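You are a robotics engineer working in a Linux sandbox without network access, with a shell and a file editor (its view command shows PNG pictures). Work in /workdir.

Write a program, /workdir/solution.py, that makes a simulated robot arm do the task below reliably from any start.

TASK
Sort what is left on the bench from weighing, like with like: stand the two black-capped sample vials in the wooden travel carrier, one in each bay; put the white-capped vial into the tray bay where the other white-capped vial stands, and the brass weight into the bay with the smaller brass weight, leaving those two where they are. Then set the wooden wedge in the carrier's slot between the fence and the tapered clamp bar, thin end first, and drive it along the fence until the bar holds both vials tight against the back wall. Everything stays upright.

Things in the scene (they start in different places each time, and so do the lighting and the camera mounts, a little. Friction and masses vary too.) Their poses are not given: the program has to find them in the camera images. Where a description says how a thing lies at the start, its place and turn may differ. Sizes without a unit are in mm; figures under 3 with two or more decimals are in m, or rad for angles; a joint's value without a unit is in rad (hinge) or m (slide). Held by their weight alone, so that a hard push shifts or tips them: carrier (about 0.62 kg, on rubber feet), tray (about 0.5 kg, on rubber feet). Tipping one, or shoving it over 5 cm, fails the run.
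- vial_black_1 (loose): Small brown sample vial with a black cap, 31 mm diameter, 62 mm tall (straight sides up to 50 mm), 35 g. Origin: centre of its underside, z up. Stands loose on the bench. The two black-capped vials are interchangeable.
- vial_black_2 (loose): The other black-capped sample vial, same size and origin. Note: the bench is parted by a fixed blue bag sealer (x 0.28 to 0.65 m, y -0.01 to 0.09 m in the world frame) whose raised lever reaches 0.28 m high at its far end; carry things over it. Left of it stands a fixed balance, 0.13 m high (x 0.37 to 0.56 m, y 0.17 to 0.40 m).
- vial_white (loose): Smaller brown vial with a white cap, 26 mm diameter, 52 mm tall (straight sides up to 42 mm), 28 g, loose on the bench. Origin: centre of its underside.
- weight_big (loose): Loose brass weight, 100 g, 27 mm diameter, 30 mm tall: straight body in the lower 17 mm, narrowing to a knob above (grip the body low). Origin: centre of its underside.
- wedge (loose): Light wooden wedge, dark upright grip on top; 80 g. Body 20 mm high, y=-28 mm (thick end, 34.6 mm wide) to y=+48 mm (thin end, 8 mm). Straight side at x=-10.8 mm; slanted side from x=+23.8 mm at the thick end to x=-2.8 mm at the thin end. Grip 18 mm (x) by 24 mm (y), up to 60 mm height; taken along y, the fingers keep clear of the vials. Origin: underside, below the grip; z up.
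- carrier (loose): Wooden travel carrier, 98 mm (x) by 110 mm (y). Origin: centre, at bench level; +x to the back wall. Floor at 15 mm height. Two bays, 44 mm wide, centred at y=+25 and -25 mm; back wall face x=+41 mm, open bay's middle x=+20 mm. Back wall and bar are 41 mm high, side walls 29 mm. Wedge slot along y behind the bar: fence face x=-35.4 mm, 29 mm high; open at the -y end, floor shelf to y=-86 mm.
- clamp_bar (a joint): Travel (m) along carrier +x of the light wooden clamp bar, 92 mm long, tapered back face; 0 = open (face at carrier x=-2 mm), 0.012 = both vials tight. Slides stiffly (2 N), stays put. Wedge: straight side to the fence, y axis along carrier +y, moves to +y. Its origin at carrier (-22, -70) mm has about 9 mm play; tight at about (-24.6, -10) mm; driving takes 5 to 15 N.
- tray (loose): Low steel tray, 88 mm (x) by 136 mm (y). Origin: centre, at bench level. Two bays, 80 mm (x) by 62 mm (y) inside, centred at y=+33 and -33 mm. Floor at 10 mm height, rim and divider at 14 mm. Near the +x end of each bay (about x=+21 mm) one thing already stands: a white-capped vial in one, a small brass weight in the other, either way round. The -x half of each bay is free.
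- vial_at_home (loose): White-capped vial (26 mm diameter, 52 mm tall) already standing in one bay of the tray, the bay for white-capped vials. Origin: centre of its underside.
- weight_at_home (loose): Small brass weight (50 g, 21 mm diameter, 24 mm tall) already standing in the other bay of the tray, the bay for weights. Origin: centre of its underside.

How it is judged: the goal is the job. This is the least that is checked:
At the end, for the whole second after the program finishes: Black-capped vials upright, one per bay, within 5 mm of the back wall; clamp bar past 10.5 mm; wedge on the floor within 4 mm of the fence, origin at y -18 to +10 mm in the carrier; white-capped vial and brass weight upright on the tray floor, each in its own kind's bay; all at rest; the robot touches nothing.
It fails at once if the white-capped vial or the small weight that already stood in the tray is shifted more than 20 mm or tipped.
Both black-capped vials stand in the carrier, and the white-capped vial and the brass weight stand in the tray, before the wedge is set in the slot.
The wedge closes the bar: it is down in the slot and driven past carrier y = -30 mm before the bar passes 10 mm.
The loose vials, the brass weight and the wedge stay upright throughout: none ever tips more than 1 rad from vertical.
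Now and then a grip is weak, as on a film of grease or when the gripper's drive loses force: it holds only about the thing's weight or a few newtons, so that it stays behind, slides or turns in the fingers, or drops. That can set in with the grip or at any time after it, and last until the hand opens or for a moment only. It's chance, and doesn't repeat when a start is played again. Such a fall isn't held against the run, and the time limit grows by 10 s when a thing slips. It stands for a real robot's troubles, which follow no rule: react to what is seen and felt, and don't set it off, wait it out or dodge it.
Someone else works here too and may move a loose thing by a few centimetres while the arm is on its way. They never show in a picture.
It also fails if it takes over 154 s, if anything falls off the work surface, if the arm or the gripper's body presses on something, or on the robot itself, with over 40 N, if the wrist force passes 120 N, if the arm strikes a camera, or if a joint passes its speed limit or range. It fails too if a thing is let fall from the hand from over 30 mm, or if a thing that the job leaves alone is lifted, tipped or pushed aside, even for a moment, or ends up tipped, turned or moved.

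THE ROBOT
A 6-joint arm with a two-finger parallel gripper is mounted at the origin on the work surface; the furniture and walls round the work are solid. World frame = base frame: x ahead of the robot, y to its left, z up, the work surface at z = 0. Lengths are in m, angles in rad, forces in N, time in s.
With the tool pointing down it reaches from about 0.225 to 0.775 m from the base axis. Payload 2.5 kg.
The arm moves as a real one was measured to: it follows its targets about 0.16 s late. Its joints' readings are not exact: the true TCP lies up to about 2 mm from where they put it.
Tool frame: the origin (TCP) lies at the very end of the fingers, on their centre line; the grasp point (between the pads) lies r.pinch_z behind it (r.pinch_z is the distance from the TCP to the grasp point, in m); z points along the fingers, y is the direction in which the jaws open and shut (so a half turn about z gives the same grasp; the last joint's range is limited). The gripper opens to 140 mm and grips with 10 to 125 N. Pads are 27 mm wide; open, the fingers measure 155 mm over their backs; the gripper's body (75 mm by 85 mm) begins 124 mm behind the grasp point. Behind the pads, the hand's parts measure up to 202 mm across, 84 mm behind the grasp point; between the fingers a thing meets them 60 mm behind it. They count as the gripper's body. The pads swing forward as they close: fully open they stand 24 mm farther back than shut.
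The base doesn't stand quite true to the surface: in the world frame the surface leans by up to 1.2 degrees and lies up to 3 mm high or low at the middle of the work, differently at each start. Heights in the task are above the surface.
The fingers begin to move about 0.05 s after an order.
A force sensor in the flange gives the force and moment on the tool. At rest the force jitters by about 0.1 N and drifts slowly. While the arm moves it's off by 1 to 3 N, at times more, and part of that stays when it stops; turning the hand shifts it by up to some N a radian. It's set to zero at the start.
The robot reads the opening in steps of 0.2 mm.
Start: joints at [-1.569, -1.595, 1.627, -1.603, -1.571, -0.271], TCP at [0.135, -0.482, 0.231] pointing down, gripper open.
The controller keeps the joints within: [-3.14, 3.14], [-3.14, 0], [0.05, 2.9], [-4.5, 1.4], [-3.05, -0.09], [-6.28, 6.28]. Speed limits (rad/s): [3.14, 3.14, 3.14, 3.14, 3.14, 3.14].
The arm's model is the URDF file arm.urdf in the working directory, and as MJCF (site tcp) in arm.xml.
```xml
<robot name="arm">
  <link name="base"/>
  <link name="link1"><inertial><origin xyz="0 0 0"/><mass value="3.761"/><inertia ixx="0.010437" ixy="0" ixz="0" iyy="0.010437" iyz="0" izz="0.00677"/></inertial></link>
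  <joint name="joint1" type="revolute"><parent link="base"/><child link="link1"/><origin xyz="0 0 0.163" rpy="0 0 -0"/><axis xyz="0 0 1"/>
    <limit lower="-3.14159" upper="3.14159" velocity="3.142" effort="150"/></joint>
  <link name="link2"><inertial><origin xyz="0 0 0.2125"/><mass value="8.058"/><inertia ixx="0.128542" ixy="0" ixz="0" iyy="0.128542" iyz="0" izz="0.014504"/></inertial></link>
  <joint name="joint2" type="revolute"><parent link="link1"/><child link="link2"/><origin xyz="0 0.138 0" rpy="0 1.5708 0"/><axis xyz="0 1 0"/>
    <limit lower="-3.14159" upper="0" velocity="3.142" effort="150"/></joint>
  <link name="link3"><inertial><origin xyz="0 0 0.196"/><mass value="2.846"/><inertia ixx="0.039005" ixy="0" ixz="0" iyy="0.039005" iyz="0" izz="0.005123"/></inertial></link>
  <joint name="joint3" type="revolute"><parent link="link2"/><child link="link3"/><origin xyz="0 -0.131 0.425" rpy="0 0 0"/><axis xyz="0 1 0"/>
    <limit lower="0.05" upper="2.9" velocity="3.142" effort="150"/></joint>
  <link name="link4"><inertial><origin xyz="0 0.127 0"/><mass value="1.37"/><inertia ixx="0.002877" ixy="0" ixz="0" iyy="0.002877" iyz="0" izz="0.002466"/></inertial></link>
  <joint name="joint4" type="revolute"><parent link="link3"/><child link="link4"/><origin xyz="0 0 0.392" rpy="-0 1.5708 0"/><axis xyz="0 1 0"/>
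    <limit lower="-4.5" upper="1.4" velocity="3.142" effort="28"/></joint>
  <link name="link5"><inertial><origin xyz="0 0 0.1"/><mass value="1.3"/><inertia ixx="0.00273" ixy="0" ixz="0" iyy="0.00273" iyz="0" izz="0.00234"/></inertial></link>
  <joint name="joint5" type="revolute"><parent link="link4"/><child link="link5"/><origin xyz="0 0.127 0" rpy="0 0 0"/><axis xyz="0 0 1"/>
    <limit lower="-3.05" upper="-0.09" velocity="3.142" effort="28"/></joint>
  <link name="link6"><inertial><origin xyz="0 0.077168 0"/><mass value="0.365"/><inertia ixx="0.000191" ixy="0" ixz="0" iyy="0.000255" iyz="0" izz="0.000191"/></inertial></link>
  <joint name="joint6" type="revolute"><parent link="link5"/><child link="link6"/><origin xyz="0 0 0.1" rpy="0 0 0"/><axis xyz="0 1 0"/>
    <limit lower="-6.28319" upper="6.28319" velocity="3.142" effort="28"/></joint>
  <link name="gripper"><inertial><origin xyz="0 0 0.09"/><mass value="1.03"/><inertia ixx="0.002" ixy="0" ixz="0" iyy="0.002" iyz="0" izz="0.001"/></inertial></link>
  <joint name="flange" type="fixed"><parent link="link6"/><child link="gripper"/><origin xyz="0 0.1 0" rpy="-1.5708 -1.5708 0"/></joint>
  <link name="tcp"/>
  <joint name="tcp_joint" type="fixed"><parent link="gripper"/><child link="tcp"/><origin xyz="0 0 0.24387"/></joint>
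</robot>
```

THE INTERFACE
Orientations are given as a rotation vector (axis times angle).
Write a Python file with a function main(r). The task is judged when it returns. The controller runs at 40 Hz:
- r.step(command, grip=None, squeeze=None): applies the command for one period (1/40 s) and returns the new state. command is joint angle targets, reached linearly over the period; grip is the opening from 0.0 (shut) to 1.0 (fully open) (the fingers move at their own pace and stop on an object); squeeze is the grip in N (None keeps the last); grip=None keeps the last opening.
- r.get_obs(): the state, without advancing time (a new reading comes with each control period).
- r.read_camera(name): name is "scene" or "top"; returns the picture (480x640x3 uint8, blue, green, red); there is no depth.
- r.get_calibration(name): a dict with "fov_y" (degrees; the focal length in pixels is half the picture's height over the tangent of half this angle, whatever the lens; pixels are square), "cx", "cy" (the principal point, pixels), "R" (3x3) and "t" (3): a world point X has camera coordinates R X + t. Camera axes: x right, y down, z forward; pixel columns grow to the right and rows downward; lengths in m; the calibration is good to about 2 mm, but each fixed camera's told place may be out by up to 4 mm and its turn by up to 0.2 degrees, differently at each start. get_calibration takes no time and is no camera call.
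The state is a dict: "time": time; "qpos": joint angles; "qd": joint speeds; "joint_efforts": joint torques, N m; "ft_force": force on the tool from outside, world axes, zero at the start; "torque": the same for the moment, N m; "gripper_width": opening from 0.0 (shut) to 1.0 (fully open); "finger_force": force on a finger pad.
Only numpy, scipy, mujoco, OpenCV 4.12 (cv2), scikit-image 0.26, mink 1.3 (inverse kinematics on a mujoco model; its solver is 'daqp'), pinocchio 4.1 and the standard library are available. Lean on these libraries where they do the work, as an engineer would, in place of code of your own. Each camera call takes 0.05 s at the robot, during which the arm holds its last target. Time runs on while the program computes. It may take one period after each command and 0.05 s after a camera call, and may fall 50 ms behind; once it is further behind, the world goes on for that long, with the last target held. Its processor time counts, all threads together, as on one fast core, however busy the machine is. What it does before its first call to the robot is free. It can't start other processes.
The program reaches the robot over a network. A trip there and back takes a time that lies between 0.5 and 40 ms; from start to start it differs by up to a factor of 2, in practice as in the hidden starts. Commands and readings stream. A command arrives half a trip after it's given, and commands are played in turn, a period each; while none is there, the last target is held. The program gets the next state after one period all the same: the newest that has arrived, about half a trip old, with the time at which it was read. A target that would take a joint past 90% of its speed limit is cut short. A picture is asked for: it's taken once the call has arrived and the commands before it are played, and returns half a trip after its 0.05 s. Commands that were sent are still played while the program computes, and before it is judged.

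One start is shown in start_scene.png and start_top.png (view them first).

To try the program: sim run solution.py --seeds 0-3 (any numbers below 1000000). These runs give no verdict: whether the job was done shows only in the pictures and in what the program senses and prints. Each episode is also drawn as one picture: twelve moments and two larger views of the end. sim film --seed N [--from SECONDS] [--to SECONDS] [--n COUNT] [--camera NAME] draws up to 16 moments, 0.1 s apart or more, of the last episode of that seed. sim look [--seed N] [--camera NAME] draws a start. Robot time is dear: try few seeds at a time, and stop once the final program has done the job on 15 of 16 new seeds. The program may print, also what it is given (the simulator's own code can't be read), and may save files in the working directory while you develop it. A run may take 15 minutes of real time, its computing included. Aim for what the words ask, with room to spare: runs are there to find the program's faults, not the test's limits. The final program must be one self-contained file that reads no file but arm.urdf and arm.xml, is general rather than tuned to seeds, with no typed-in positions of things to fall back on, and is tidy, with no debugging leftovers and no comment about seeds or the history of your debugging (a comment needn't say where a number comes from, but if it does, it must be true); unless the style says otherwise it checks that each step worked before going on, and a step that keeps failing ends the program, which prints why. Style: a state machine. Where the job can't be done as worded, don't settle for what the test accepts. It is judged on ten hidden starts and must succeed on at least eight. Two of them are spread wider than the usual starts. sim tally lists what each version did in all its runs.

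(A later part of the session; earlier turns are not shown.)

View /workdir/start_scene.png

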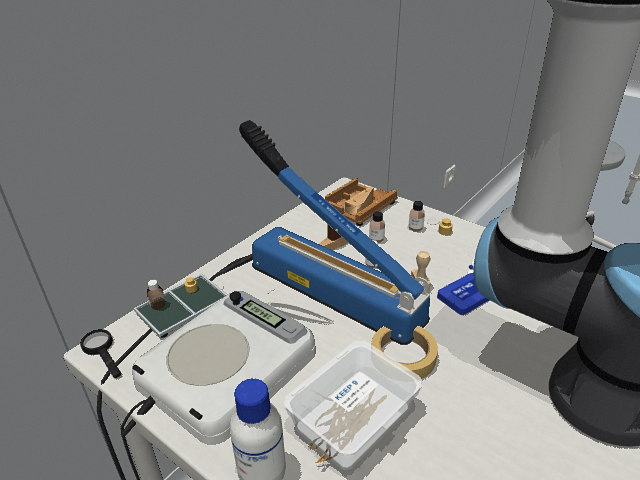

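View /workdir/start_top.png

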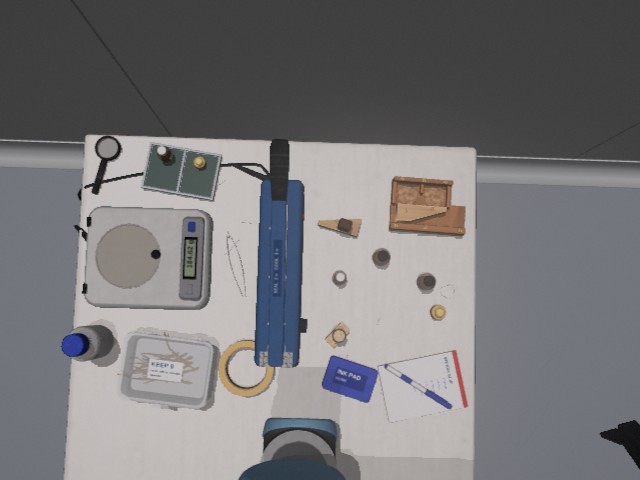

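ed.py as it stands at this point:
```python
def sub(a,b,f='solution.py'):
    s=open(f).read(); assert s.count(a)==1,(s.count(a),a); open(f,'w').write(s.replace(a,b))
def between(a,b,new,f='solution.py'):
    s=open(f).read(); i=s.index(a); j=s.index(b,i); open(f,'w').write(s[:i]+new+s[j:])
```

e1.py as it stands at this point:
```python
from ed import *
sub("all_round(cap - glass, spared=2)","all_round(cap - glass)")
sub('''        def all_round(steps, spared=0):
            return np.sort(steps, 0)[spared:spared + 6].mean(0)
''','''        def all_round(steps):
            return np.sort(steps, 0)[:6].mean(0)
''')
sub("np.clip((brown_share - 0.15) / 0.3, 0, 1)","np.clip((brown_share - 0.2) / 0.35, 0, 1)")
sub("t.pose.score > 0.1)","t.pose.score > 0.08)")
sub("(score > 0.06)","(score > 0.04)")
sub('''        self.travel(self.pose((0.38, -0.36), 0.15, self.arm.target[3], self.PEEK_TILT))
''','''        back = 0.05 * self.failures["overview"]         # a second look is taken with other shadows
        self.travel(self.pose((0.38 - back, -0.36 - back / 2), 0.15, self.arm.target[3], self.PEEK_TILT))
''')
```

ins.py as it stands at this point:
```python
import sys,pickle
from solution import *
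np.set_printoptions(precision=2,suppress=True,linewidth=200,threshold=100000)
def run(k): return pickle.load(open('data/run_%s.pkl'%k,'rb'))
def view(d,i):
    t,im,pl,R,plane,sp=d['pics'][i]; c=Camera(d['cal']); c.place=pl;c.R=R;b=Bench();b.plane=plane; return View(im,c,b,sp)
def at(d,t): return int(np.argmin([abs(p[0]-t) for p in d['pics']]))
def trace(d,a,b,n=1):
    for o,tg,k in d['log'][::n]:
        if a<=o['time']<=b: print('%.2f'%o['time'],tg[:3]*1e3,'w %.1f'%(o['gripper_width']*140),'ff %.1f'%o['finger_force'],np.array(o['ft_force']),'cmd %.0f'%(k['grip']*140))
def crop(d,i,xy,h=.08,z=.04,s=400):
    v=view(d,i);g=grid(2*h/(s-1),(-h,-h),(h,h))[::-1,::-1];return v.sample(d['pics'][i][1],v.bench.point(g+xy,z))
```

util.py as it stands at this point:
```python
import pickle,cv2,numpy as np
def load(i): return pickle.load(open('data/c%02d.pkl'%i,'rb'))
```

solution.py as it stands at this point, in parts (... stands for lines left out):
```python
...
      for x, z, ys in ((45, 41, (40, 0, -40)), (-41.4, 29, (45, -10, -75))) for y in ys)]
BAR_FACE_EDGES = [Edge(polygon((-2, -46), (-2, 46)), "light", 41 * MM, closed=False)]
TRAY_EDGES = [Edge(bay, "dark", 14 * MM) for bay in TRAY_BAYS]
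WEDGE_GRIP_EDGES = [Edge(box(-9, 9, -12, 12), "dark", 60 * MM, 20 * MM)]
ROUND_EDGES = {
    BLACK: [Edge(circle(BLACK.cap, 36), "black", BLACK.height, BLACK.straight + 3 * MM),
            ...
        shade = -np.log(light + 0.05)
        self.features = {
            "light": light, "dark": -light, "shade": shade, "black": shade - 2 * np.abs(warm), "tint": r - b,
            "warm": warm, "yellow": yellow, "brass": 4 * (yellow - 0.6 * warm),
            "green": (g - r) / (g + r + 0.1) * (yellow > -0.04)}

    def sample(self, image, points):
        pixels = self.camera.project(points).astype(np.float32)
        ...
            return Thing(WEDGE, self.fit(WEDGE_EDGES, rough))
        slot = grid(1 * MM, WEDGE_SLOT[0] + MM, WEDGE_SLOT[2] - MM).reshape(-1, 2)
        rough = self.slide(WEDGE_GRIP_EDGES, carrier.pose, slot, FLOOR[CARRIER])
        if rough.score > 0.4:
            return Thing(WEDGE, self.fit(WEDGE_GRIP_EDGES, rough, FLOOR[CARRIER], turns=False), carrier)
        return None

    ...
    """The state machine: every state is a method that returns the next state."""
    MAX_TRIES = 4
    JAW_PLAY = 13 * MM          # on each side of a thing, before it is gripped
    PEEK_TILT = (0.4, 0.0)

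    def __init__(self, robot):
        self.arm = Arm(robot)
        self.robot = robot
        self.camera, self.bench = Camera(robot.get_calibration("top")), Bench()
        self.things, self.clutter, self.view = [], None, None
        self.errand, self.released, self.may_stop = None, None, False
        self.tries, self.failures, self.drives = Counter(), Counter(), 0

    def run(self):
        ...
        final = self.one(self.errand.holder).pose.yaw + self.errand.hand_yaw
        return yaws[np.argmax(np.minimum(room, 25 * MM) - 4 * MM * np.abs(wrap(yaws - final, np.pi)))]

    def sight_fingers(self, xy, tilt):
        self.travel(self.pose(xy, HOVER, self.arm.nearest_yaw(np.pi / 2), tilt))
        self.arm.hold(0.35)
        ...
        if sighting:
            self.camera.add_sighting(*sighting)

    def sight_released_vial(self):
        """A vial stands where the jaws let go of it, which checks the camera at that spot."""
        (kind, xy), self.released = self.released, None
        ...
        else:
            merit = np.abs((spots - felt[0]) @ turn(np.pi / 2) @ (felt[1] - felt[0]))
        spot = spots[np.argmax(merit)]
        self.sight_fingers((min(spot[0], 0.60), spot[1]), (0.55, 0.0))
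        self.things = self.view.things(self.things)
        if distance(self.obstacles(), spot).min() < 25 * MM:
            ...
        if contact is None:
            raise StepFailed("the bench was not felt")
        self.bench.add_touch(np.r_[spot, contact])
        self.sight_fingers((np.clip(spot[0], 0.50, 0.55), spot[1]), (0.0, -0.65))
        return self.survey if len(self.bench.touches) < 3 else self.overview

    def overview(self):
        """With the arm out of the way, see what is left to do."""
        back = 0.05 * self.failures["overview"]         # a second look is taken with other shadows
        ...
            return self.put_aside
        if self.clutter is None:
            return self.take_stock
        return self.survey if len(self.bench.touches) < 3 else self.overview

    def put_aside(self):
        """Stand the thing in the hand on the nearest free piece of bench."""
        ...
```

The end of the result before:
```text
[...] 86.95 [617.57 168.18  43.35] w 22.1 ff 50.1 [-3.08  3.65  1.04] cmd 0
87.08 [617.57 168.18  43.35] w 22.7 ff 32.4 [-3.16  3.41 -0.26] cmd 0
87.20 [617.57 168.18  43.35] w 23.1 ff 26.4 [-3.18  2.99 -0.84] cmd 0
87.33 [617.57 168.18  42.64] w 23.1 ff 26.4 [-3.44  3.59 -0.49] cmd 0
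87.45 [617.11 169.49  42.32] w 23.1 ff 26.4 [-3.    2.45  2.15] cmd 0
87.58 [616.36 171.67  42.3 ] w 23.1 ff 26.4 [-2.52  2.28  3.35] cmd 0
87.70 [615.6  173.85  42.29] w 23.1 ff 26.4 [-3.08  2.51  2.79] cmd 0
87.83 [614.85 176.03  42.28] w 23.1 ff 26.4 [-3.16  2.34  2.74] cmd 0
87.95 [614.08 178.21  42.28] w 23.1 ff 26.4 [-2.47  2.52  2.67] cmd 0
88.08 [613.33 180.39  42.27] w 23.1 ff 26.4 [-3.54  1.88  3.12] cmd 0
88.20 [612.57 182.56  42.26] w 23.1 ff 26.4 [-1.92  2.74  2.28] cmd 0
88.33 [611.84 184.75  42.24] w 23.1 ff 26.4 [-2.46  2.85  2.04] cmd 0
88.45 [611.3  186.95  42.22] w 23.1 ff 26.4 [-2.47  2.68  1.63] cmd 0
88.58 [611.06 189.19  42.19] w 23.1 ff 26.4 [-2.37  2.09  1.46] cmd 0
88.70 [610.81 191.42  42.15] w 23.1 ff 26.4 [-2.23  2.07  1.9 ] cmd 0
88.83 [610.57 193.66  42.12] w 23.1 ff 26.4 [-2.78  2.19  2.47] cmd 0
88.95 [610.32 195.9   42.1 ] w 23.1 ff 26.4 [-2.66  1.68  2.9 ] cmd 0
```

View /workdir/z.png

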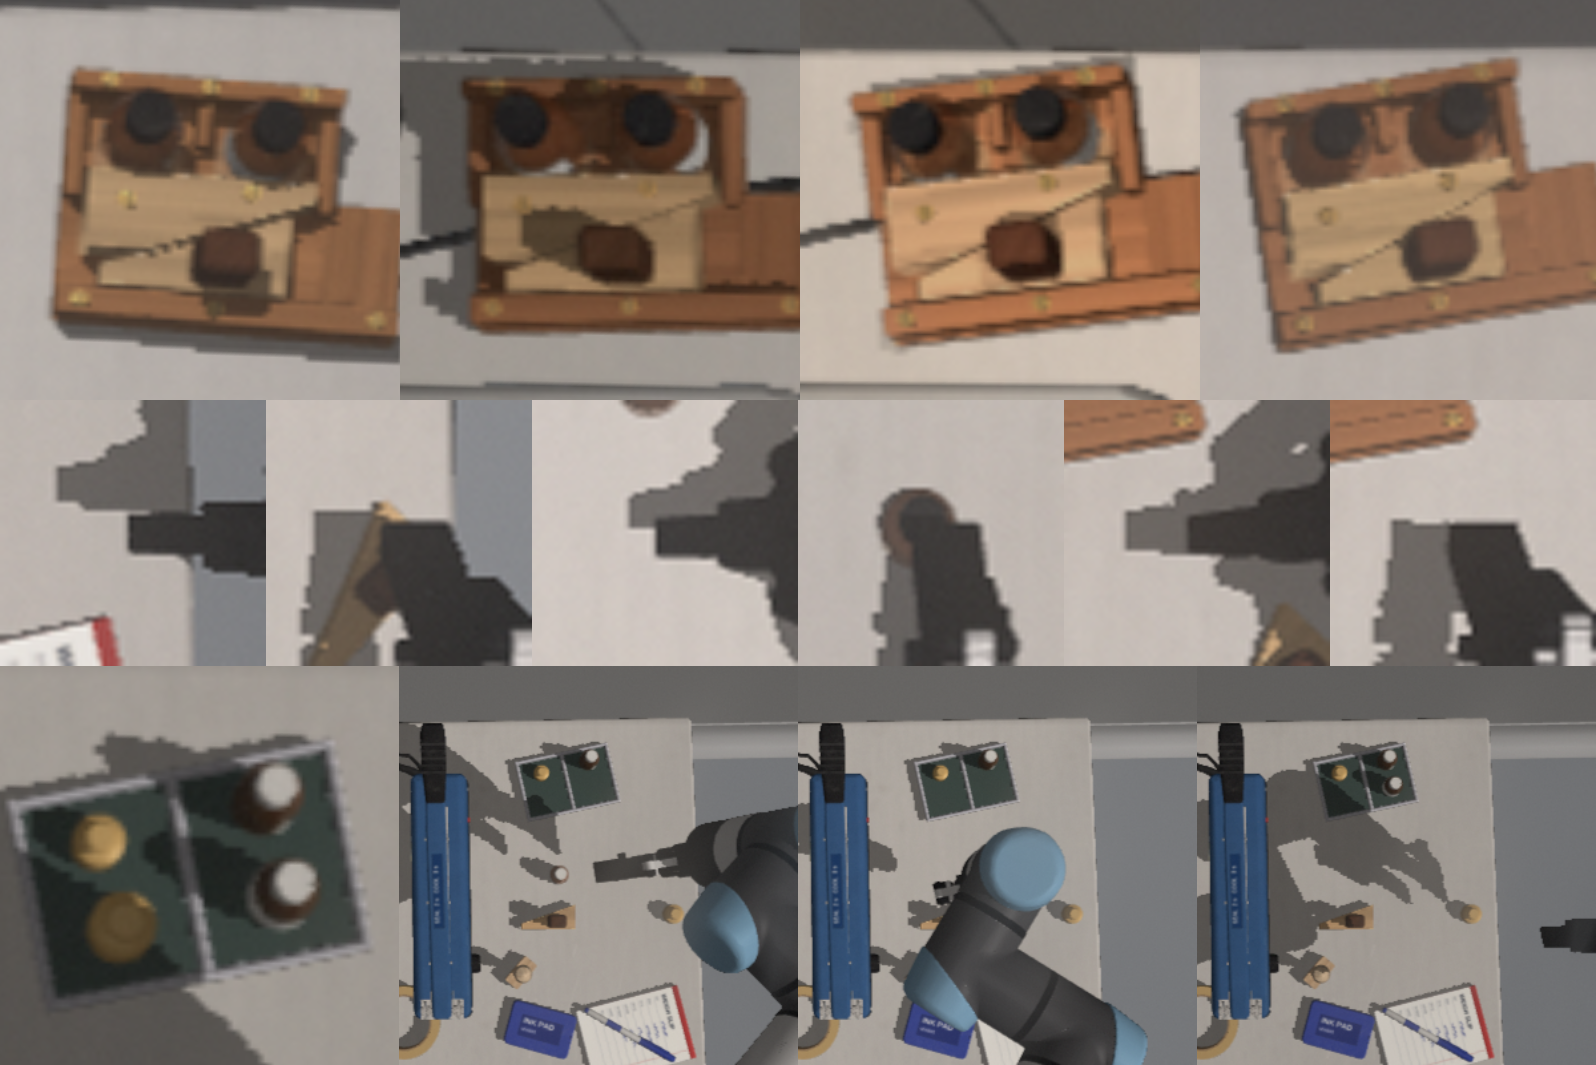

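```bash
cd /workdir; cat > e1.py <<'E'
from ed import *
sub('''WEDGE_GRIP_EDGES = [Edge(box(-9, 9, -12, 12), "dark", 60 * MM, 20 * MM)]''','''WEDGE_GRIP_EDGES = [Edge(box(-9, 9, -12, 12), "walnut", 60 * MM, 20 * MM)]''')
sub('''"brass": 4 * (yellow - 0.6 * warm),
''','''"brass": 4 * (yellow - 0.6 * warm),
            "walnut": 0.4 * shade + 2 * (warm - yellow),
''')
sub("if rough.score > 0.4:\n            return Thing(WEDGE","if rough.score > 0.3:\n            return Thing(WEDGE")
sub('''    PEEK_TILT = (0.4, 0.0)
''','''    PEEK_TILT = (0.4, 0.0)
    # Tilts that show the camera the fingers from the side and from ahead, and the x at which they do.
    SIDE_ON, HEAD_ON = (0.55, 0.0), (0.0, -0.65)
    SIGHTING_X = {SIDE_ON: (0.35, 0.60), HEAD_ON: (0.48, 0.56)}
''')
between('''    def sight_fingers''','''    def sight_released''','''    def sight_fingers(self, tilt, near):
        """Show the camera the shut fingers against a free piece of bench, to correct its pose."""
        eye = self.camera.place
        spots = eye[:2] + (self.free_spots(30 * MM) - eye[:2]) * (1 - HOVER / eye[2])
        spots[:, 0] = np.clip(spots[:, 0], *self.SIGHTING_X[tilt])
        spot = spots[np.argmin(distance(spots, near) + 3 * np.abs(spots[:, 0] - unclipped))]
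        self.travel(self.pose(spot, HOVER, self.arm.nearest_yaw(np.pi / 2), tilt))
        self.arm.hold(0.35)
        self.snapshot()
        sighting = self.view.finger_line(*self.arm.measured())
        if sighting:
            self.camera.add_sighting(*sighting)
            self.sighted[tilt] += 1
        return sighting is not None

''')
sub('''        spots[:, 0] = np.clip(spots[:, 0], *self.SIGHTING_X[tilt])
        spot = spots[np.argmin(distance(spots, near) + 3 * np.abs(spots[:, 0] - unclipped))]
''','''        usable = np.c_[np.clip(spots[:, 0], *self.SIGHTING_X[tilt]), spots[:, 1]]
        spot = usable[np.argmin(distance(usable, near) + 20 * distance(usable, spots))]
''')
sub("self.sight_fingers((min(spot[0], 0.60), spot[1]), (0.55, 0.0))","self.sight_fingers(self.SIDE_ON, spot)")
sub('''        self.sight_fingers((np.clip(spot[0], 0.50, 0.55), spot[1]), (0.0, -0.65))
        return self.survey if len(self.bench.touches) < 3 else self.overview
''','''        self.sight_fingers(self.HEAD_ON, spot)
        return self.survey if len(self.bench.touches) < 3 else self.calibrate

    def calibrate(self):
        """Make up for sightings of the fingers that failed."""
        for tilt in (self.HEAD_ON, self.SIDE_ON):
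            if self.sighted[tilt] < (2 if self.failures["calibrate"] < 2 else 1):
                if not self.sight_fingers(tilt, self.chance.uniform(*OPEN_BENCH)):
                    raise StepFailed("the camera did not make out the fingers")
                return self.calibrate
        return self.overview
''')
sub('''        return self.survey if len(self.bench.touches) < 3 else self.overview

    def put_aside''','''        if len(self.bench.touches) < 3:
            return self.survey
        return self.overview if self.tries or self.failures["overview"] else self.calibrate

    def put_aside''')
sub('''self.tries, self.failures, self.drives = Counter(), Counter(), 0''','''self.tries, self.failures, self.sighted, self.drives = Counter(), Counter(), Counter(), 0
        self.chance = np.random.default_rng(0)''')
E
python3 e1.py; python3 -c "
from ins import *
import glob
from util import load
slot = grid(1 * MM, WEDGE_SLOT[0] + MM, WEDGE_SLOT[2] - MM).reshape(-1, 2)
for f in glob.glob('data/run_*'):
  d=pickle.load(open(f,'rb'));i=len(d['pics'])-1;v=view(d,i);c=v.carrier();w=v.wedge(c);print(round(float(w.pose.score),2),w.place*1e3 if w.within else 'loose',end='; ')
S=[];W=[]
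for i in range(72):
  d=load(i); v=View(d['top'][0],Camera(d['top_cal']),Bench(),np.array([[5.,5,0,.01]]));c=v.carrier();S.append(v.slide(WEDGE_GRIP_EDGES,c.pose,slot,.015).score)
  w=v.wedge(c).pose;a=v.fit(WEDGE_EDGES[:1],w);W.append(np.r_[w.local(a.xy)*1e3,np.degrees(a.yaw-w.yaw)])
print(np.sort(S)[-5:],np.mean(W,0),np.abs(W).max(0))
"; cat solution.py
```

```text
0.61 [-23.7 -10.5]; 0.55 [-24.03  -9.7 ]; 0.58 [-24.03  -9.3 ]; 0.4 [-24.31  -9.82]; 0.6 [-23.97 -10.7 ]; 0.59 [-24.09  -9.51]; 0.33 [-24.28  -9.46]; 0.48 [-24.3  -8.3]; 0.5 [-23.81 -10.21]; 0.55 [-23.95 -11.3 ]; 0.87 loose; 0.34 [-24.3  -11.02]; 0.52 [-24.18  -9.22]; 0.51 [-23.51  -9.91]; 0.55 [-23.96 -10.3 ]; 0.54 [-23.48  -9.86]; 0.56 [-24.03 -10.5 ]; 0.58 [-23.76  -9.35]; [0.36 0.36 0.36 0.36 0.38] [-0.09  0.13 -0.04] [0.49 0.72 0.48]
"""Sort the weighing bench, then wedge the sample vials tight in their carrier.

A state machine (class Job) runs the work. It first feels the bench for its height and lean, and
corrects the top camera's pose from sightings of its own fingers. Then it repeats: look over the
bench, choose the next thing that is not where it belongs, fetch it, set it down. What is left to
do is always read from a fresh picture, so a step that went wrong is simply done again.
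"""
from collections import Counter
from dataclasses import dataclass

import cv2
import mink
import mujoco
import numpy as np
from scipy import ndimage, optimize, spatial
from scipy.spatial.transform import Rotation

cv2.setNumThreads(1)

MM = 1e-3
PERIOD = 1 / 40
FULL_OPENING = 140 * MM


class StepFailed(Exception):
    """A step did not work; the job looks again and retries."""


class GiveUp(Exception):
    """The job cannot go on."""


# ------------------------------------------------------------------ geometry

def turn(yaw):
    c, s = np.cos(yaw), np.sin(yaw)
    return np.array([[c, -s], [s, c]])


def wrap(angle, period=2 * np.pi):
    return (angle + period / 2) % period - period / 2


def polygon(*corners_mm):
    return np.array(corners_mm) * MM


def box(x0, x1, y0, y1):
    return polygon((x0, y0), (x1, y0), (x1, y1), (x0, y1))


def circle(radius, n=24):
    angles = np.arange(n) * 2 * np.pi / n
    return radius * np.c_[np.cos(angles), np.sin(angles)]


def distance(a, b):
    return np.linalg.norm(np.asarray(a) - b, axis=-1)


def box_distance(points, corners):
    """Distance of points from the bounding box of some corners; zero inside it."""
    beyond = np.maximum(corners.min(0) - points, points - corners.max(0))
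    return np.linalg.norm(np.maximum(beyond, 0), axis=-1)


def along_edges(corners, spacing, closed=True):
    """Points along a polygon that runs anticlockwise, and the outward normals there."""
    points, normals = [], []
    for a, b in zip(corners, np.roll(corners, -1, 0) if closed else corners[1:]):
        n = max(1, round(distance(a, b) / spacing))
        points += [a + (b - a) * (k + 0.5) / n for k in range(n)]
        normals += [np.array([b[1] - a[1], a[0] - b[0]]) / distance(a, b)] * n
    return np.array(points), np.array(normals)


def grid(step, low, high):
    """Points of a regular grid; rows run along x, columns along y."""
    axes = [np.arange(a, b + step / 2, step) for a, b in zip(low, high)]
    return np.stack(np.meshgrid(*axes, indexing="ij"), -1)


@dataclass
class Pose:
    """Where something stands on the bench, and how well the picture agrees."""
    xy: np.ndarray
    yaw: float = 0.0
    score: float = 0.0

    def world(self, local):
        return self.xy + np.asarray(local) @ turn(self.yaw).T

    def local(self, world):
        return (np.asarray(world) - self.xy) @ turn(self.yaw)


class Edge:
    """A run of a thing's edge, across which one image feature steps down outwards.

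    It lies at the height `top`; where the side below looks like the top face, the edge that
    shows on the side facing the camera is the one at the height `bottom`.
    """

    def __init__(self, corners, feature, top, bottom=None, closed=True):
        self.points, self.normals = along_edges(corners, 3 * MM, closed)
        self.feature, self.top = feature, top
        self.bottom = top if bottom is None else bottom


# ------------------------------------------------------------------ the things

@dataclass(eq=False)
class Kind:
    name: str
    plan: np.ndarray            # outline seen from above
    height: float
    width: float = 0.0          # between the pads
    straight: float = 0.0       # height up to which it has that width
    cap: float = 0.0            # radius of its cap or knob
    grip: float = 0.0           # height of the fingertips above its underside when held


BLACK = Kind("black-capped vial", circle(15.5 * MM), 62 * MM, 31 * MM, 50 * MM, 10 * MM, 31 * MM)
WHITE = Kind("white-capped vial", circle(13 * MM), 52 * MM, 26 * MM, 42 * MM, 8 * MM, 15 * MM)
WEIGHT = Kind("brass weight", circle(13.5 * MM), 30 * MM, 27 * MM, 17 * MM, 7 * MM, 5 * MM)
SMALL_WEIGHT = Kind("small weight", circle(10.5 * MM), 24 * MM, 21 * MM, 14 * MM)
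WEDGE = Kind("wedge", polygon((-10.8, -28), (23.8, -28), (-2.8, 48), (-10.8, 48)),
             60 * MM, 24 * MM, 60 * MM, grip=30 * MM)
CARRIER = Kind("carrier", polygon((-49, -86), (7, -86), (7, -55), (49, -55), (49, 55), (-49, 55)), 41 * MM)
TRAY = Kind("tray", box(-44, 44, -68, 68), 14 * MM)

FLOOR = {CARRIER: 15 * MM, TRAY: 10 * MM}
TRAY_BAYS = [box(-40, 40, 2, 64), box(-40, 40, -64, -2)]
TRAY_FREE_X, TRAY_BAY_Y = -17 * MM, 33 * MM
CARRIER_BAYS = polygon((20.5, 25), (20.5, -25))
VIAL_TIGHT_X = 41 * MM - BLACK.width / 2
WEDGE_ENTRY = polygon((-20.5, -72), (-22.2, -58))       # where it may be set in the slot, roomiest first
WEDGE_SLOT = box(-29, -13, -85, 12)                     # where its origin can be in the carrier
WEDGE_TIGHT = np.array([-24.6, -10]) * MM

CARRIER_EDGES = [
    Edge(polygon((49, -55), (49, 55)), "tint", 41 * MM, closed=False),
    Edge(polygon((41, 55), (0, 55)), "tint", 29 * MM, closed=False),
    Edge(polygon((10, -55), (41, -55)), "tint", 29 * MM, closed=False),
    Edge(polygon((-35, -86), (7, -86), (7, -62)), "tint", 15 * MM, closed=False),
    Edge(polygon((-35.4, 55), (-47.4, 55), (-47.4, -86), (-35.4, -86)), "tint", 29 * MM, closed=False),
    *(Edge(circle(2.8 * MM, 16) + np.array([x, y]) * MM, "brass", z * MM)       # screw heads
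      for x, z, ys in ((45, 41, (40, 0, -40)), (-41.4, 29, (45, -10, -75))) for y in ys)]
BAR_FACE_EDGES = [Edge(polygon((-2, -46), (-2, 46)), "light", 41 * MM, closed=False)]
TRAY_EDGES = [Edge(bay, "dark", 14 * MM) for bay in TRAY_BAYS]
WEDGE_GRIP_EDGES = [Edge(box(-9, 9, -12, 12), "walnut", 60 * MM, 20 * MM)]
ROUND_EDGES = {
    BLACK: [Edge(circle(BLACK.cap, 36), "black", BLACK.height, BLACK.straight + 3 * MM),
            Edge(BLACK.plan, "shade", BLACK.straight, 0.0)],
    WHITE: [Edge(circle(WHITE.cap), "light", WHITE.height)],
    WEIGHT: [Edge(WEIGHT.plan, "tint", WEIGHT.straight)],
    SMALL_WEIGHT: [Edge(SMALL_WEIGHT.plan, "tint", SMALL_WEIGHT.straight)]}
WEDGE_EDGES = [Edge(WEDGE.plan, "tint", 20 * MM)] + WEDGE_GRIP_EDGES

# Fixed furniture, and where the hand may be.
SEALER, BALANCE = box(280, 650, -10, 90), box(370, 560, 170, 400)
LEVER_Y, LEVER_HALF_WIDTH = 0.041, 0.015
CLUTTER_HEIGHT = 80 * MM
HOVER = 0.11                    # the empty fingers clear everything loose
CROSSING_X = 0.38               # the sealer is crossed here, near the low end of its lever
CROSSING_Y = {False: -0.08, True: 0.19}
CROSSING_HEIGHT = 0.19          # clears the lever there, and the balance
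OPEN_BENCH = (0.35, -0.28), (0.66, -0.08)
ABOVE_BALANCE = (0.39, 0.19), (0.50, 0.28)
FINE, COARSE = (grid(step, (0.26, -0.38), (0.75, 0.41)) for step in (2 * MM, 4 * MM))


def is_left(xy):
    return bool(xy[1] > LEVER_Y)


def lever_clearance(xy, yaw):
    """Sideways gap between the sealer's lever and the knuckles of a hand that points down."""
    knuckles = np.maximum(68 * MM * np.abs(np.cos(yaw)) + 15 * MM * np.abs(np.sin(yaw)), 45 * MM)
    return np.abs(xy[..., 1] - LEVER_Y) - LEVER_HALF_WIDTH - knuckles


@dataclass(eq=False)
class Thing:
    kind: Kind
    pose: Pose
    within: "Thing" = None      # the carrier or tray it stands in

    @property
    def base(self):
        return FLOOR[self.within.kind] if self.within else 0.0

    @property
    def place(self):
        """Its position in the carrier or tray."""
        return self.within.pose.local(self.pose.xy)

    def rim(self, margin=0.0):
        points, normals = along_edges(self.kind.plan, 6 * MM)
        return self.pose.world(points + margin * normals)

    def covers(self, xy, margin=0.0):
        """Do some points lie on it, or within a margin of it?"""
        outline = self.kind.plan.astype(np.float32) / MM
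        depths = [cv2.pointPolygonTest(outline, tuple(p), True) for p in self.pose.local(xy).reshape(-1, 2) / MM]
        return np.reshape(depths, np.shape(xy)[:-1]) * MM >= -margin


# ------------------------------------------------------------------ vision

class Bench:
    """The work surface as a plane in the world frame, fitted to where it was felt."""
    MIDDLE = np.array([0.5, 0.0])
    SPREAD = np.array([0.012, 0.012, 3 * MM])

    def __init__(self):
        self.touches = []
        self.plane = np.zeros(3)

    def z(self, xy):
        return (np.asarray(xy) - self.MIDDLE) @ self.plane[:2] + self.plane[2]

    def point(self, xy, height):
        return np.concatenate([xy, np.asarray(self.z(xy) + height)[..., None]], -1)

    def add_touch(self, point):
        self.touches.append(point)
        p, noise = np.array(self.touches), 0.2 * MM
        rows = np.vstack([np.c_[p[:, :2] - self.MIDDLE, np.ones(len(p))] / noise, np.diag(1 / self.SPREAD)])
        self.plane = np.linalg.lstsq(rows, np.r_[p[:, 2] / noise, 0, 0, 0], rcond=None)[0]


class Camera:
    """Pinhole camera whose told pose is corrected from sightings of known points."""
    SPREAD = np.r_[[2.5 * MM] * 3, [np.radians(0.12)] * 3]

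    def __init__(self, calibration):
        self.focal = 240 / np.tan(np.radians(calibration["fov_y"]) / 2)
        self.centre = np.array([calibration["cx"], calibration["cy"]])
        self.told_R = np.array(calibration["R"])
        self.told_place = -self.told_R.T @ np.array(calibration["t"])
        self.sightings = []
        self.correct(np.zeros(6))

    def correct(self, change):
        self.place = self.told_place + change[:3]
        self.R = self.told_R @ Rotation.from_rotvec(change[3:]).as_matrix()

    def project(self, points):
        p = (points - self.place) @ self.R.T
        return p[..., :2] / p[..., 2:] * self.focal + self.centre

    def add_sighting(self, point, pixel, direction):
        """A world point was seen at a pixel, which is only known along one image direction."""
        self.sightings.append((point, pixel, direction / np.linalg.norm(direction)))
        points, pixels, directions = map(np.array, zip(*self.sightings))

        def misfit(x):
            self.correct(x * self.SPREAD)
            return np.r_[((self.project(points) - pixels) * directions).sum(1) / 0.35, x]

        misfit(optimize.least_squares(misfit, np.zeros(6), loss="soft_l1", f_scale=1.5).x)

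    def hidden(self, points, spheres):
        """Which points lie behind any of the spheres (x, y, z, radius)."""
        rays = np.asarray(points) - self.place
        rays /= np.linalg.norm(rays, axis=-1, keepdims=True)
        centres = spheres[:, :3] - self.place
        return ((centres ** 2).sum(1) - (rays @ centres.T) ** 2 < spheres[:, 3] ** 2).any(-1)


class View:
    """One picture from above, as features that depend little on the lighting."""

    def __init__(self, image, camera, bench, arm_spheres):
        self.camera, self.bench, self.arm_spheres = camera, bench, arm_spheres
        image = image.astype(np.float32)
        spots = bench.point(grid(8 * MM, (0.15, -0.3), (0.68, 0.15)), 0.0)
        patch = self.sample(image, spots)[~camera.hidden(spots, arm_spheres)]
        low, high = np.percentile(patch.sum(1), [70, 90])
        white = np.median(patch[(patch.sum(1) >= low) & (patch.sum(1) <= high)], 0)
        b, g, r = cv2.split(image / white)
        light = (b + g + r) / 3
        warm, yellow = (r - b) / (r + b + 0.1), (g - b) / (g + b + 0.1)
        shade = -np.log(light + 0.05)
        self.features = {
            "light": light, "dark": -light, "shade": shade, "black": shade - 2 * np.abs(warm), "tint": r - b,
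            "warm": warm, "yellow": yellow, "brass": 4 * (yellow - 0.6 * warm),
            "walnut": 0.4 * shade + 2 * (warm - yellow),
            "green": (g - r) / (g + r + 0.1) * (yellow > -0.04)}

    def sample(self, image, points):
        pixels = self.camera.project(points).astype(np.float32)
        return cv2.remap(image, pixels, None, cv2.INTER_LINEAR, borderMode=cv2.BORDER_REPLICATE)

    def at(self, feature, pixels):
        return ndimage.map_coordinates(self.features[feature], [pixels[..., 1], pixels[..., 0]],
                                       order=1, mode="nearest")

    def plan(self, feature, height, cells):
        """A feature as it would lie on a plane at some height above the bench."""
        return self.sample(self.features[feature], self.bench.point(cells, height))

    def hides(self, thing):
        top = self.bench.point(thing.rim(), thing.base + thing.kind.height)
        return self.camera.hidden(top, self.arm_spheres).any()

    def agreement(self, edges, poses, base=0.0, reach=1.5 * MM):
        """How strongly the picture shows some edges, for each pose (x, y, yaw)."""
        R = np.moveaxis(turn(poses[:, 2]), -1, 0)
        steps = []
        for edge in edges:
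            p = poses[:, None, :2] + np.einsum("nij,kj->nki", R, edge.points)
            n = np.einsum("nij,kj->nki", R, edge.normals)
            facing = ((self.camera.place[:2] - p) * n).sum(-1) > 0
            pairs = self.bench.point(np.stack([p - reach * n, p + reach * n]),
                                     base + np.where(facing, edge.bottom, edge.top))
            inner, outer = self.at(edge.feature, self.camera.project(pairs))
            steps.append(inner - outer)
        return np.tanh(2 * np.concatenate(steps, 1)).mean(1)

    def fit(self, edges, pose, base=0.0, turns=True):
        """Move a rough pose, coarse to fine, until the edges sit on those in the picture."""
        size = max(np.abs(edge.points).max() for edge in edges)
        moves = np.array([(i, j, k / size) for i in (0, -1, 1) for j in (0, -1, 1)
                          for k in ((0, -1, 1) if turns else (0,))])
        x = np.r_[pose.xy, pose.yaw]
        for step, reach in np.array([(2, 3), (1, 2), (0.5, 1.5), (0.2, 1.5)]) * MM:
            for _ in range(5):
                best = np.argmax(self.agreement(edges, x + moves * step, base, reach))
                x = x + moves[best] * step
                if best == 0:
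                    break
        return Pose(x[:2], x[2], pose.score)

    def slide(self, edges, frame, places, base=0.0):
        """The best of some places, given in the frame of a pose, for a set of edges."""
        xy = frame.world(places)
        scores = self.agreement(edges, np.c_[xy, np.full(len(xy), frame.yaw)], base)
        return Pose(xy[np.argmax(scores)], frame.yaw, scores.max())

    @staticmethod
    def search(plan, shapes, yaws):
        """Where a coarse plan is most nearly 1 inside some polygons and 0 around them."""
< truncated lines 346-784 >
...ch.point(xy, height), pixel, direction)

    def grip_is_sound(self):
        return (abs(self.arm.width - self.errand.thing.kind.width) < 3.5 * MM
                and self.arm.state["finger_force"] > 0.6 * self.arm.squeeze)

    def is_holding(self):
        return self.errand is not None and self.arm.opening == 0 and self.arm.width > 8 * MM

    def is_above_start(self):
        return distance(self.arm.target[:2], self.errand.thing.pose.xy) < 3 * MM

    def has_room_below(self):
        """Could the thing in the hand be put straight down from here?"""
        thing, xy = self.errand.thing, self.arm.target[:2]
        if self.is_above_start():
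            return True
        others = [t for t in self.things if t is not thing]
        return (box_distance(xy, np.array(OPEN_BENCH)) < 5 * MM and not any(t.covers(xy) for t in others)
                and distance(self.obstacles(but=thing), xy).min() > (55 if thing.kind is WEDGE else 42) * MM)

    def watch_grip(self):
        """Stop as soon as the thing is lost, or if its grip has given and it can be put down."""
        name = self.errand.thing.kind.name
        if not self.is_holding():
            raise StepFailed(f"the {name} slipped out of the fingers")
        if not self.grip_is_sound():
            self.errand.slipped = True
            if self.may_stop and self.has_room_below():
                raise StepFailed(f"the {name} is slipping")

    def lower_held(self, floor, pace, speed):
        """Bring the thing in the hand down on a floor; gives how much too early it touched."""
        kind = self.errand.thing.kind
        # It may have slid down as far as its straight side allows, or hang by its cap or knob.
        by_the_top = self.arm.width < kind.width - 3.5 * MM
        highest = floor + (kind.height if by_the_top else kind.straight) + 2 * MM
        if self.arm.target[2] > highest:
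            self.arm.lower_unhindered(highest, pace)
        contact = self.arm.feel_down(floor + kind.grip - 2 * MM, speed)
        return 0.0 if contact is None else contact - floor - kind.grip

    def let_go(self, play):
        self.arm.watch = None
        self.arm.set_jaws(max(self.arm.width, self.errand.thing.kind.width) + 2 * play)

    def next_errand(self):
        """The next thing that is not where it belongs, or None."""
        carrier, tray = self.one(CARRIER), self.one(TRAY)
        weight_side = np.sign(self.one(SMALL_WEIGHT).place[1])
        vials, whites = self.all(BLACK), self.all(WHITE)
        if len(vials) < 2 or len(whites) < 2:
            raise StepFailed("a vial is not to be seen standing anywhere")
        errands = []
        white = min(whites, key=lambda t: t.place[0] if t.within is tray else -np.inf)
        for thing, side in (white, -weight_side), (self.one(WEIGHT), weight_side):
            bay = TRAY_BAYS[0 if side > 0 else 1]
            inside = tray.pose.local(thing.rim(-1.5 * MM))
            if box_distance(inside, bay).max() > 0:
                away = 1 if is_left(tray.pose.xy) else -1
                middle = np.array([TRAY_FREE_X, side * TRAY_BAY_Y])
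                errands.append(Errand(thing, TRAY, np.array([middle, middle + (0, away * 8 * MM)]), 0.0))
        bays = list(CARRIER_BAYS)
        for vial in vials[:]:
            offsets = distance(bays, carrier.pose.local(vial.pose.xy))
            if offsets.min() < 11 * MM:
                bays.pop(int(np.argmin(offsets)))
                vials.remove(vial)
        errands += [Errand(vial, CARRIER, np.array(bays[:1]), np.pi / 2) for vial in vials]
        if errands:
            # The tallest first, the roomiest of those first: that clears the way for the rest.
            return max(errands, key=lambda e: (
                e.thing.kind.height, distance(self.obstacles(but=e.thing), e.thing.pose.xy).min()))
        wedge = self.one(WEDGE)
        if wedge.within is carrier and self.is_clamped(carrier, wedge):
            return None
        return Errand(wedge, CARRIER, WEDGE_ENTRY, 0.0)

    def is_clamped(self, carrier, wedge):
        travel = self.view.bar_travel(carrier)
        gap = max(VIAL_TIGHT_X - vial.place[0] for vial in self.all(BLACK))
        self.say(f"bar at {travel / MM:.1f} mm, vials {max(gap, 0) / MM:.1f} mm off the back wall, "
                 f"wedge at {np.round(wedge.place / MM, 1)} mm")
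        off_fence, beyond = wedge.place - WEDGE_TIGHT
        return travel > 10.8 * MM and gap < 2.5 * MM and off_fence < 3 * MM and beyond > -3.5 * MM

    # -------------------------------------------------------------- states

    def take_stock(self):
        self.look()
        self.clutter = self.view.clutter(self.things)
        return self.survey

    def survey(self):
        """Feel the bench at one more free spot, and show the camera the fingers above it."""
        self.arm.opening = 0.0
        spots = self.free_spots(52 * MM)
        felt = np.array([point[:2] for point in self.bench.touches])
        if len(felt) == 0:
            merit = -distance(spots, self.arm.target[:2])
        elif len(felt) == 1:
            merit = distance(spots, felt[0])
        else:
            merit = np.abs((spots - felt[0]) @ turn(np.pi / 2) @ (felt[1] - felt[0]))
        spot = spots[np.argmax(merit)]
        self.sight_fingers(self.SIDE_ON, spot)
        self.things = self.view.things(self.things)
        if distance(self.obstacles(), spot).min() < 25 * MM:
            raise StepFailed("something now stands where the bench was to be felt")
        yaw = self.arm.target[3]
        self.arm.move(self.pose(spot, HOVER, yaw))
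        doubt = (12, 8, 7)[len(felt)] * MM
        self.arm.lower_unhindered(self.bench.z(spot) + doubt)
        contact = self.arm.feel_down(self.bench.z(spot) - doubt - 2 * MM, speed=10 * MM)
        if contact is None:
            raise StepFailed("the bench was not felt")
        self.bench.add_touch(np.r_[spot, contact])
        self.sight_fingers(self.HEAD_ON, spot)
        return self.survey if len(self.bench.touches) < 3 else self.calibrate

    def calibrate(self):
        """Make up for sightings of the fingers that failed."""
        for tilt in (self.HEAD_ON, self.SIDE_ON):
            if self.sighted[tilt] < (2 if self.failures["calibrate"] < 2 else 1):
                if not self.sight_fingers(tilt, self.chance.uniform(*OPEN_BENCH)):
                    raise StepFailed("the camera did not make out the fingers")
                return self.calibrate
        return self.overview

    def overview(self):
        """With the arm out of the way, see what is left to do."""
        back = 0.05 * self.failures["overview"]         # a second look is taken with other shadows
        self.travel(self.pose((0.38 - back, -0.36 - back / 2), 0.15, self.arm.target[3], self.PEEK_TILT))
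        self.things = []
        self.look()
        if self.released:
            self.sight_released_vial()
        self.errand = self.next_errand()
        if self.errand is None:
            self.say("done: everything is sorted and the vials are clamped")
            return None
        kind = self.errand.thing.kind
        self.tries[kind] += 1
        if self.tries[kind] > self.MAX_TRIES + 1:
            raise GiveUp(f"the {kind.name} is still not where it belongs")
        self.say(f"fetching the {kind.name}")
        return self.approach

    def approach(self):
        """Come close, with the hand leaning out of the camera's way, and look once more."""
        thing = self.errand.thing
        self.arm.opening = thing.kind.width + 2 * self.JAW_PLAY
        yaw = self.grasp_yaw(thing)
        if is_left(thing.pose.xy):
            candidates = [self.pose((CROSSING_X, CROSSING_Y[True]), CROSSING_HEIGHT, yaw)]
        else:
            candidates = (self.pose(thing.pose.xy - (0, aside), HOVER, yaw, self.PEEK_TILT)
                          for aside in np.arange(0.02, 0.25, 0.015))
        self.travel(self.lookout(candidates, thing))
        self.look()
        reach = (10 if thing.within else 60) * MM
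        seen = [t for t in self.all(thing.kind) if t is not thing and t.base == thing.base
                and distance(t.pose.xy, thing.pose.xy) < reach]
        if not seen:
            raise StepFailed(f"the {thing.kind.name} is no longer where it was")
        self.errand.thing = min(seen, key=lambda t: distance(t.pose.xy, thing.pose.xy))
        return self.grasp

    def grasp(self):
        thing = self.errand.thing
        xy, kind = thing.pose.xy, thing.kind
        if thing.within:
            self.arm.opening = kind.width + 14 * MM
        yaw = self.grasp_yaw(thing)
        if kind is WEDGE:
            self.errand.hand_yaw = yaw - thing.pose.yaw
        self.arm.move(hand_pose([*xy, self.arm.target[2]], yaw), self.pose(xy, thing.base + 80 * MM, yaw))
        self.arm.lower_unhindered(self.bench.z(xy) + thing.base + kind.grip)
        return self.close

    def close(self):
        kind = self.errand.thing.kind
        self.arm.squeeze = 50.0 if kind is WEDGE else 25.0
        self.arm.set_jaws(0.0)
        if not self.grip_is_sound():
            self.let_go(6 * MM)
            raise StepFailed(f"no sound grip on the {kind.name}")
        in_slot = kind is WEDGE and box_distance(self.one(CARRIER).pose.local(self.arm.target[:2]), WEDGE_SLOT) == 0
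        return self.drive if in_slot else self.lift

    def lift(self):
        """Raise the thing slowly at first, so that it has not far to fall if it stays behind."""
        self.arm.watch, self.may_stop = self.watch_grip, True
        self.arm.move(self.arm.at_height(self.arm.target[2] + 34 * MM), pace=0.5)
        self.arm.hold(0.1)
        return self.carry

    def carry(self):
        """Set off, and on the way make sure of where the carrier or tray now stands."""
        thing, holder = self.errand.thing, self.one(self.errand.holder)
        here, hanging = self.arm.target, thing.kind.grip
        if thing.kind is WEDGE:
            yaw = here[3] + wrap(holder.pose.yaw + self.errand.hand_yaw - here[3])
        else:
            yaw = self.arm.nearest_yaw(holder.pose.yaw + self.errand.hand_yaw)
        left = is_left(here)
        if left != is_left(holder.pose.xy):
            candidates = [self.pose((CROSSING_X, CROSSING_Y[left]), CROSSING_HEIGHT + hanging, yaw)]
        else:
            spots = grid(30 * MM, *(ABOVE_BALANCE if left else OPEN_BENCH)).reshape(-1, 2)
            spots = spots[distance(spots, holder.pose.xy) > 0.11]
            spots = spots[np.argsort(distance(spots, here[:2]) + 1.5 * distance(spots, holder.pose.xy))]
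            candidates = (self.pose(xy, (CROSSING_HEIGHT if left else HOVER) + hanging, yaw) for xy in spots)
        self.travel(self.lookout(candidates, holder, hanging), hanging)
        self.arm.hold(0.1)
        self.snapshot()
        seen = self.view.carrier() if holder.kind is CARRIER else self.view.tray()
        if seen is None:
            raise StepFailed(f"the {holder.kind.name} is not to be seen")
        holder.pose = seen.pose
        return self.set_down

    def set_down(self):
        errand, arm = self.errand, self.arm
        kind, holder = errand.thing.kind, self.one(errand.holder)
        yaw = arm.target[3] + wrap(holder.pose.yaw + errand.hand_yaw - arm.target[3], np.pi)
        places = holder.pose.world(np.linspace(errand.places[0], errand.places[-1], 8))
        xy = places[np.argmax(np.minimum(lever_clearance(places, yaw), 12 * MM))]
        height = (CROSSING_HEIGHT if is_left(xy) else HOVER) + kind.grip
        self.travel(self.pose(xy, height, yaw), kind.grip)
        self.may_stop = False
        early = self.lower_held(self.bench.z(xy) + FLOOR[holder.kind], pace=0.7, speed=14 * MM)
        if early > 10 * MM and not (errand.slipped or errand.doubted):
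            self.say(f"the {kind.name} met something above the floor; looking again")
            errand.doubted = self.may_stop = True
            return self.carry
        shifted = errand.slipped or early > 2 * MM
        if kind is WEDGE and not shifted:
            return self.drive
        self.released = None if shifted else (kind, xy)
        self.let_go(4 * MM)
        if kind is WEDGE:       # let it settle flat on the floor, and take it afresh
            arm.move(arm.at_height(self.bench.z(xy) + FLOOR[CARRIER] + kind.grip))
            arm.hold(0.2)
            return self.close
        return self.overview

    def drive(self):
        """Slide the wedge along the fence, yielding sideways and downwards, until it is tight."""
        arm, carrier = self.arm, self.one(CARRIER).pose
        arm.watch = None
        arm.move(arm.at_height(arm.target[2] + 1 * MM))
        rest = arm.hold(0.35)
        arm.move(arm.at_height(arm.target[2] - 1 * MM))
        # Pressing down keeps the carrier from sliding away before the bar is tight.
        self.drives += 1
        wanted = np.array([0.5, 0.0, 7.0 if self.drives == 1 else 14.0])
        yielding = np.array([0.25, 0.0, 0.1]) * MM      # m/s for each newton too many
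        x, y = carrier.local(arm.target[:2])
        height = arm.target[2] - self.bench.z(arm.target[:2])
        felt, give = np.zeros(3), np.zeros(3)
        while y < WEDGE_TIGHT[1] + 3 * MM and felt[1] > -18:
            force = arm.force - rest
            felt += 0.4 * (np.r_[force[:2] @ turn(carrier.yaw), force[2]] - felt)
            give = np.clip(give + yielding * (felt - wanted) * PERIOD, -2.5 * MM, 2.5 * MM)
            x += np.clip(WEDGE_TIGHT[0] - x, -4 * MM * PERIOD, 4 * MM * PERIOD)
            y += (18 if y < WEDGE_TIGHT[1] - 7 * MM else 6) * MM * PERIOD
            arm.step(self.pose(carrier.world((x + give[0], y)), height + give[2], arm.target[3]))
        arm.hold(0.2)
        self.say(f"wedge driven with {-felt[1]:.0f} N")
        self.let_go(6 * MM)
        return self.overview

    def back_off(self):
        """After a failure: free the hand if need be, then start again from a fresh look."""
        self.arm.watch = None
        if self.is_holding():
            return self.put_aside
        if self.clutter is None:
            return self.take_stock
        if len(self.bench.touches) < 3:
            return self.survey
        return self.overview if self.tries or self.failures["overview"] else self.calibrate

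    def put_aside(self):
        """Stand the thing in the hand on the nearest free piece of bench."""
        arm, thing = self.arm, self.errand.thing
        arm.watch, self.may_stop = self.watch_grip, False
        if not self.has_room_below():
            spots = self.free_spots(55 * MM)
            spot = spots[np.argmin(distance(spots, arm.target[:2]))]
            self.travel(self.pose(spot, HOVER + thing.kind.grip, arm.target[3]), thing.kind.grip)
        floor = self.bench.z(arm.target[:2]) + (thing.base if self.is_above_start() else 0.0)
        self.lower_held(floor, pace=1.3, speed=25 * MM)
        self.let_go(6 * MM)
        return self.overview


def main(r):
    Job(r).run()
```

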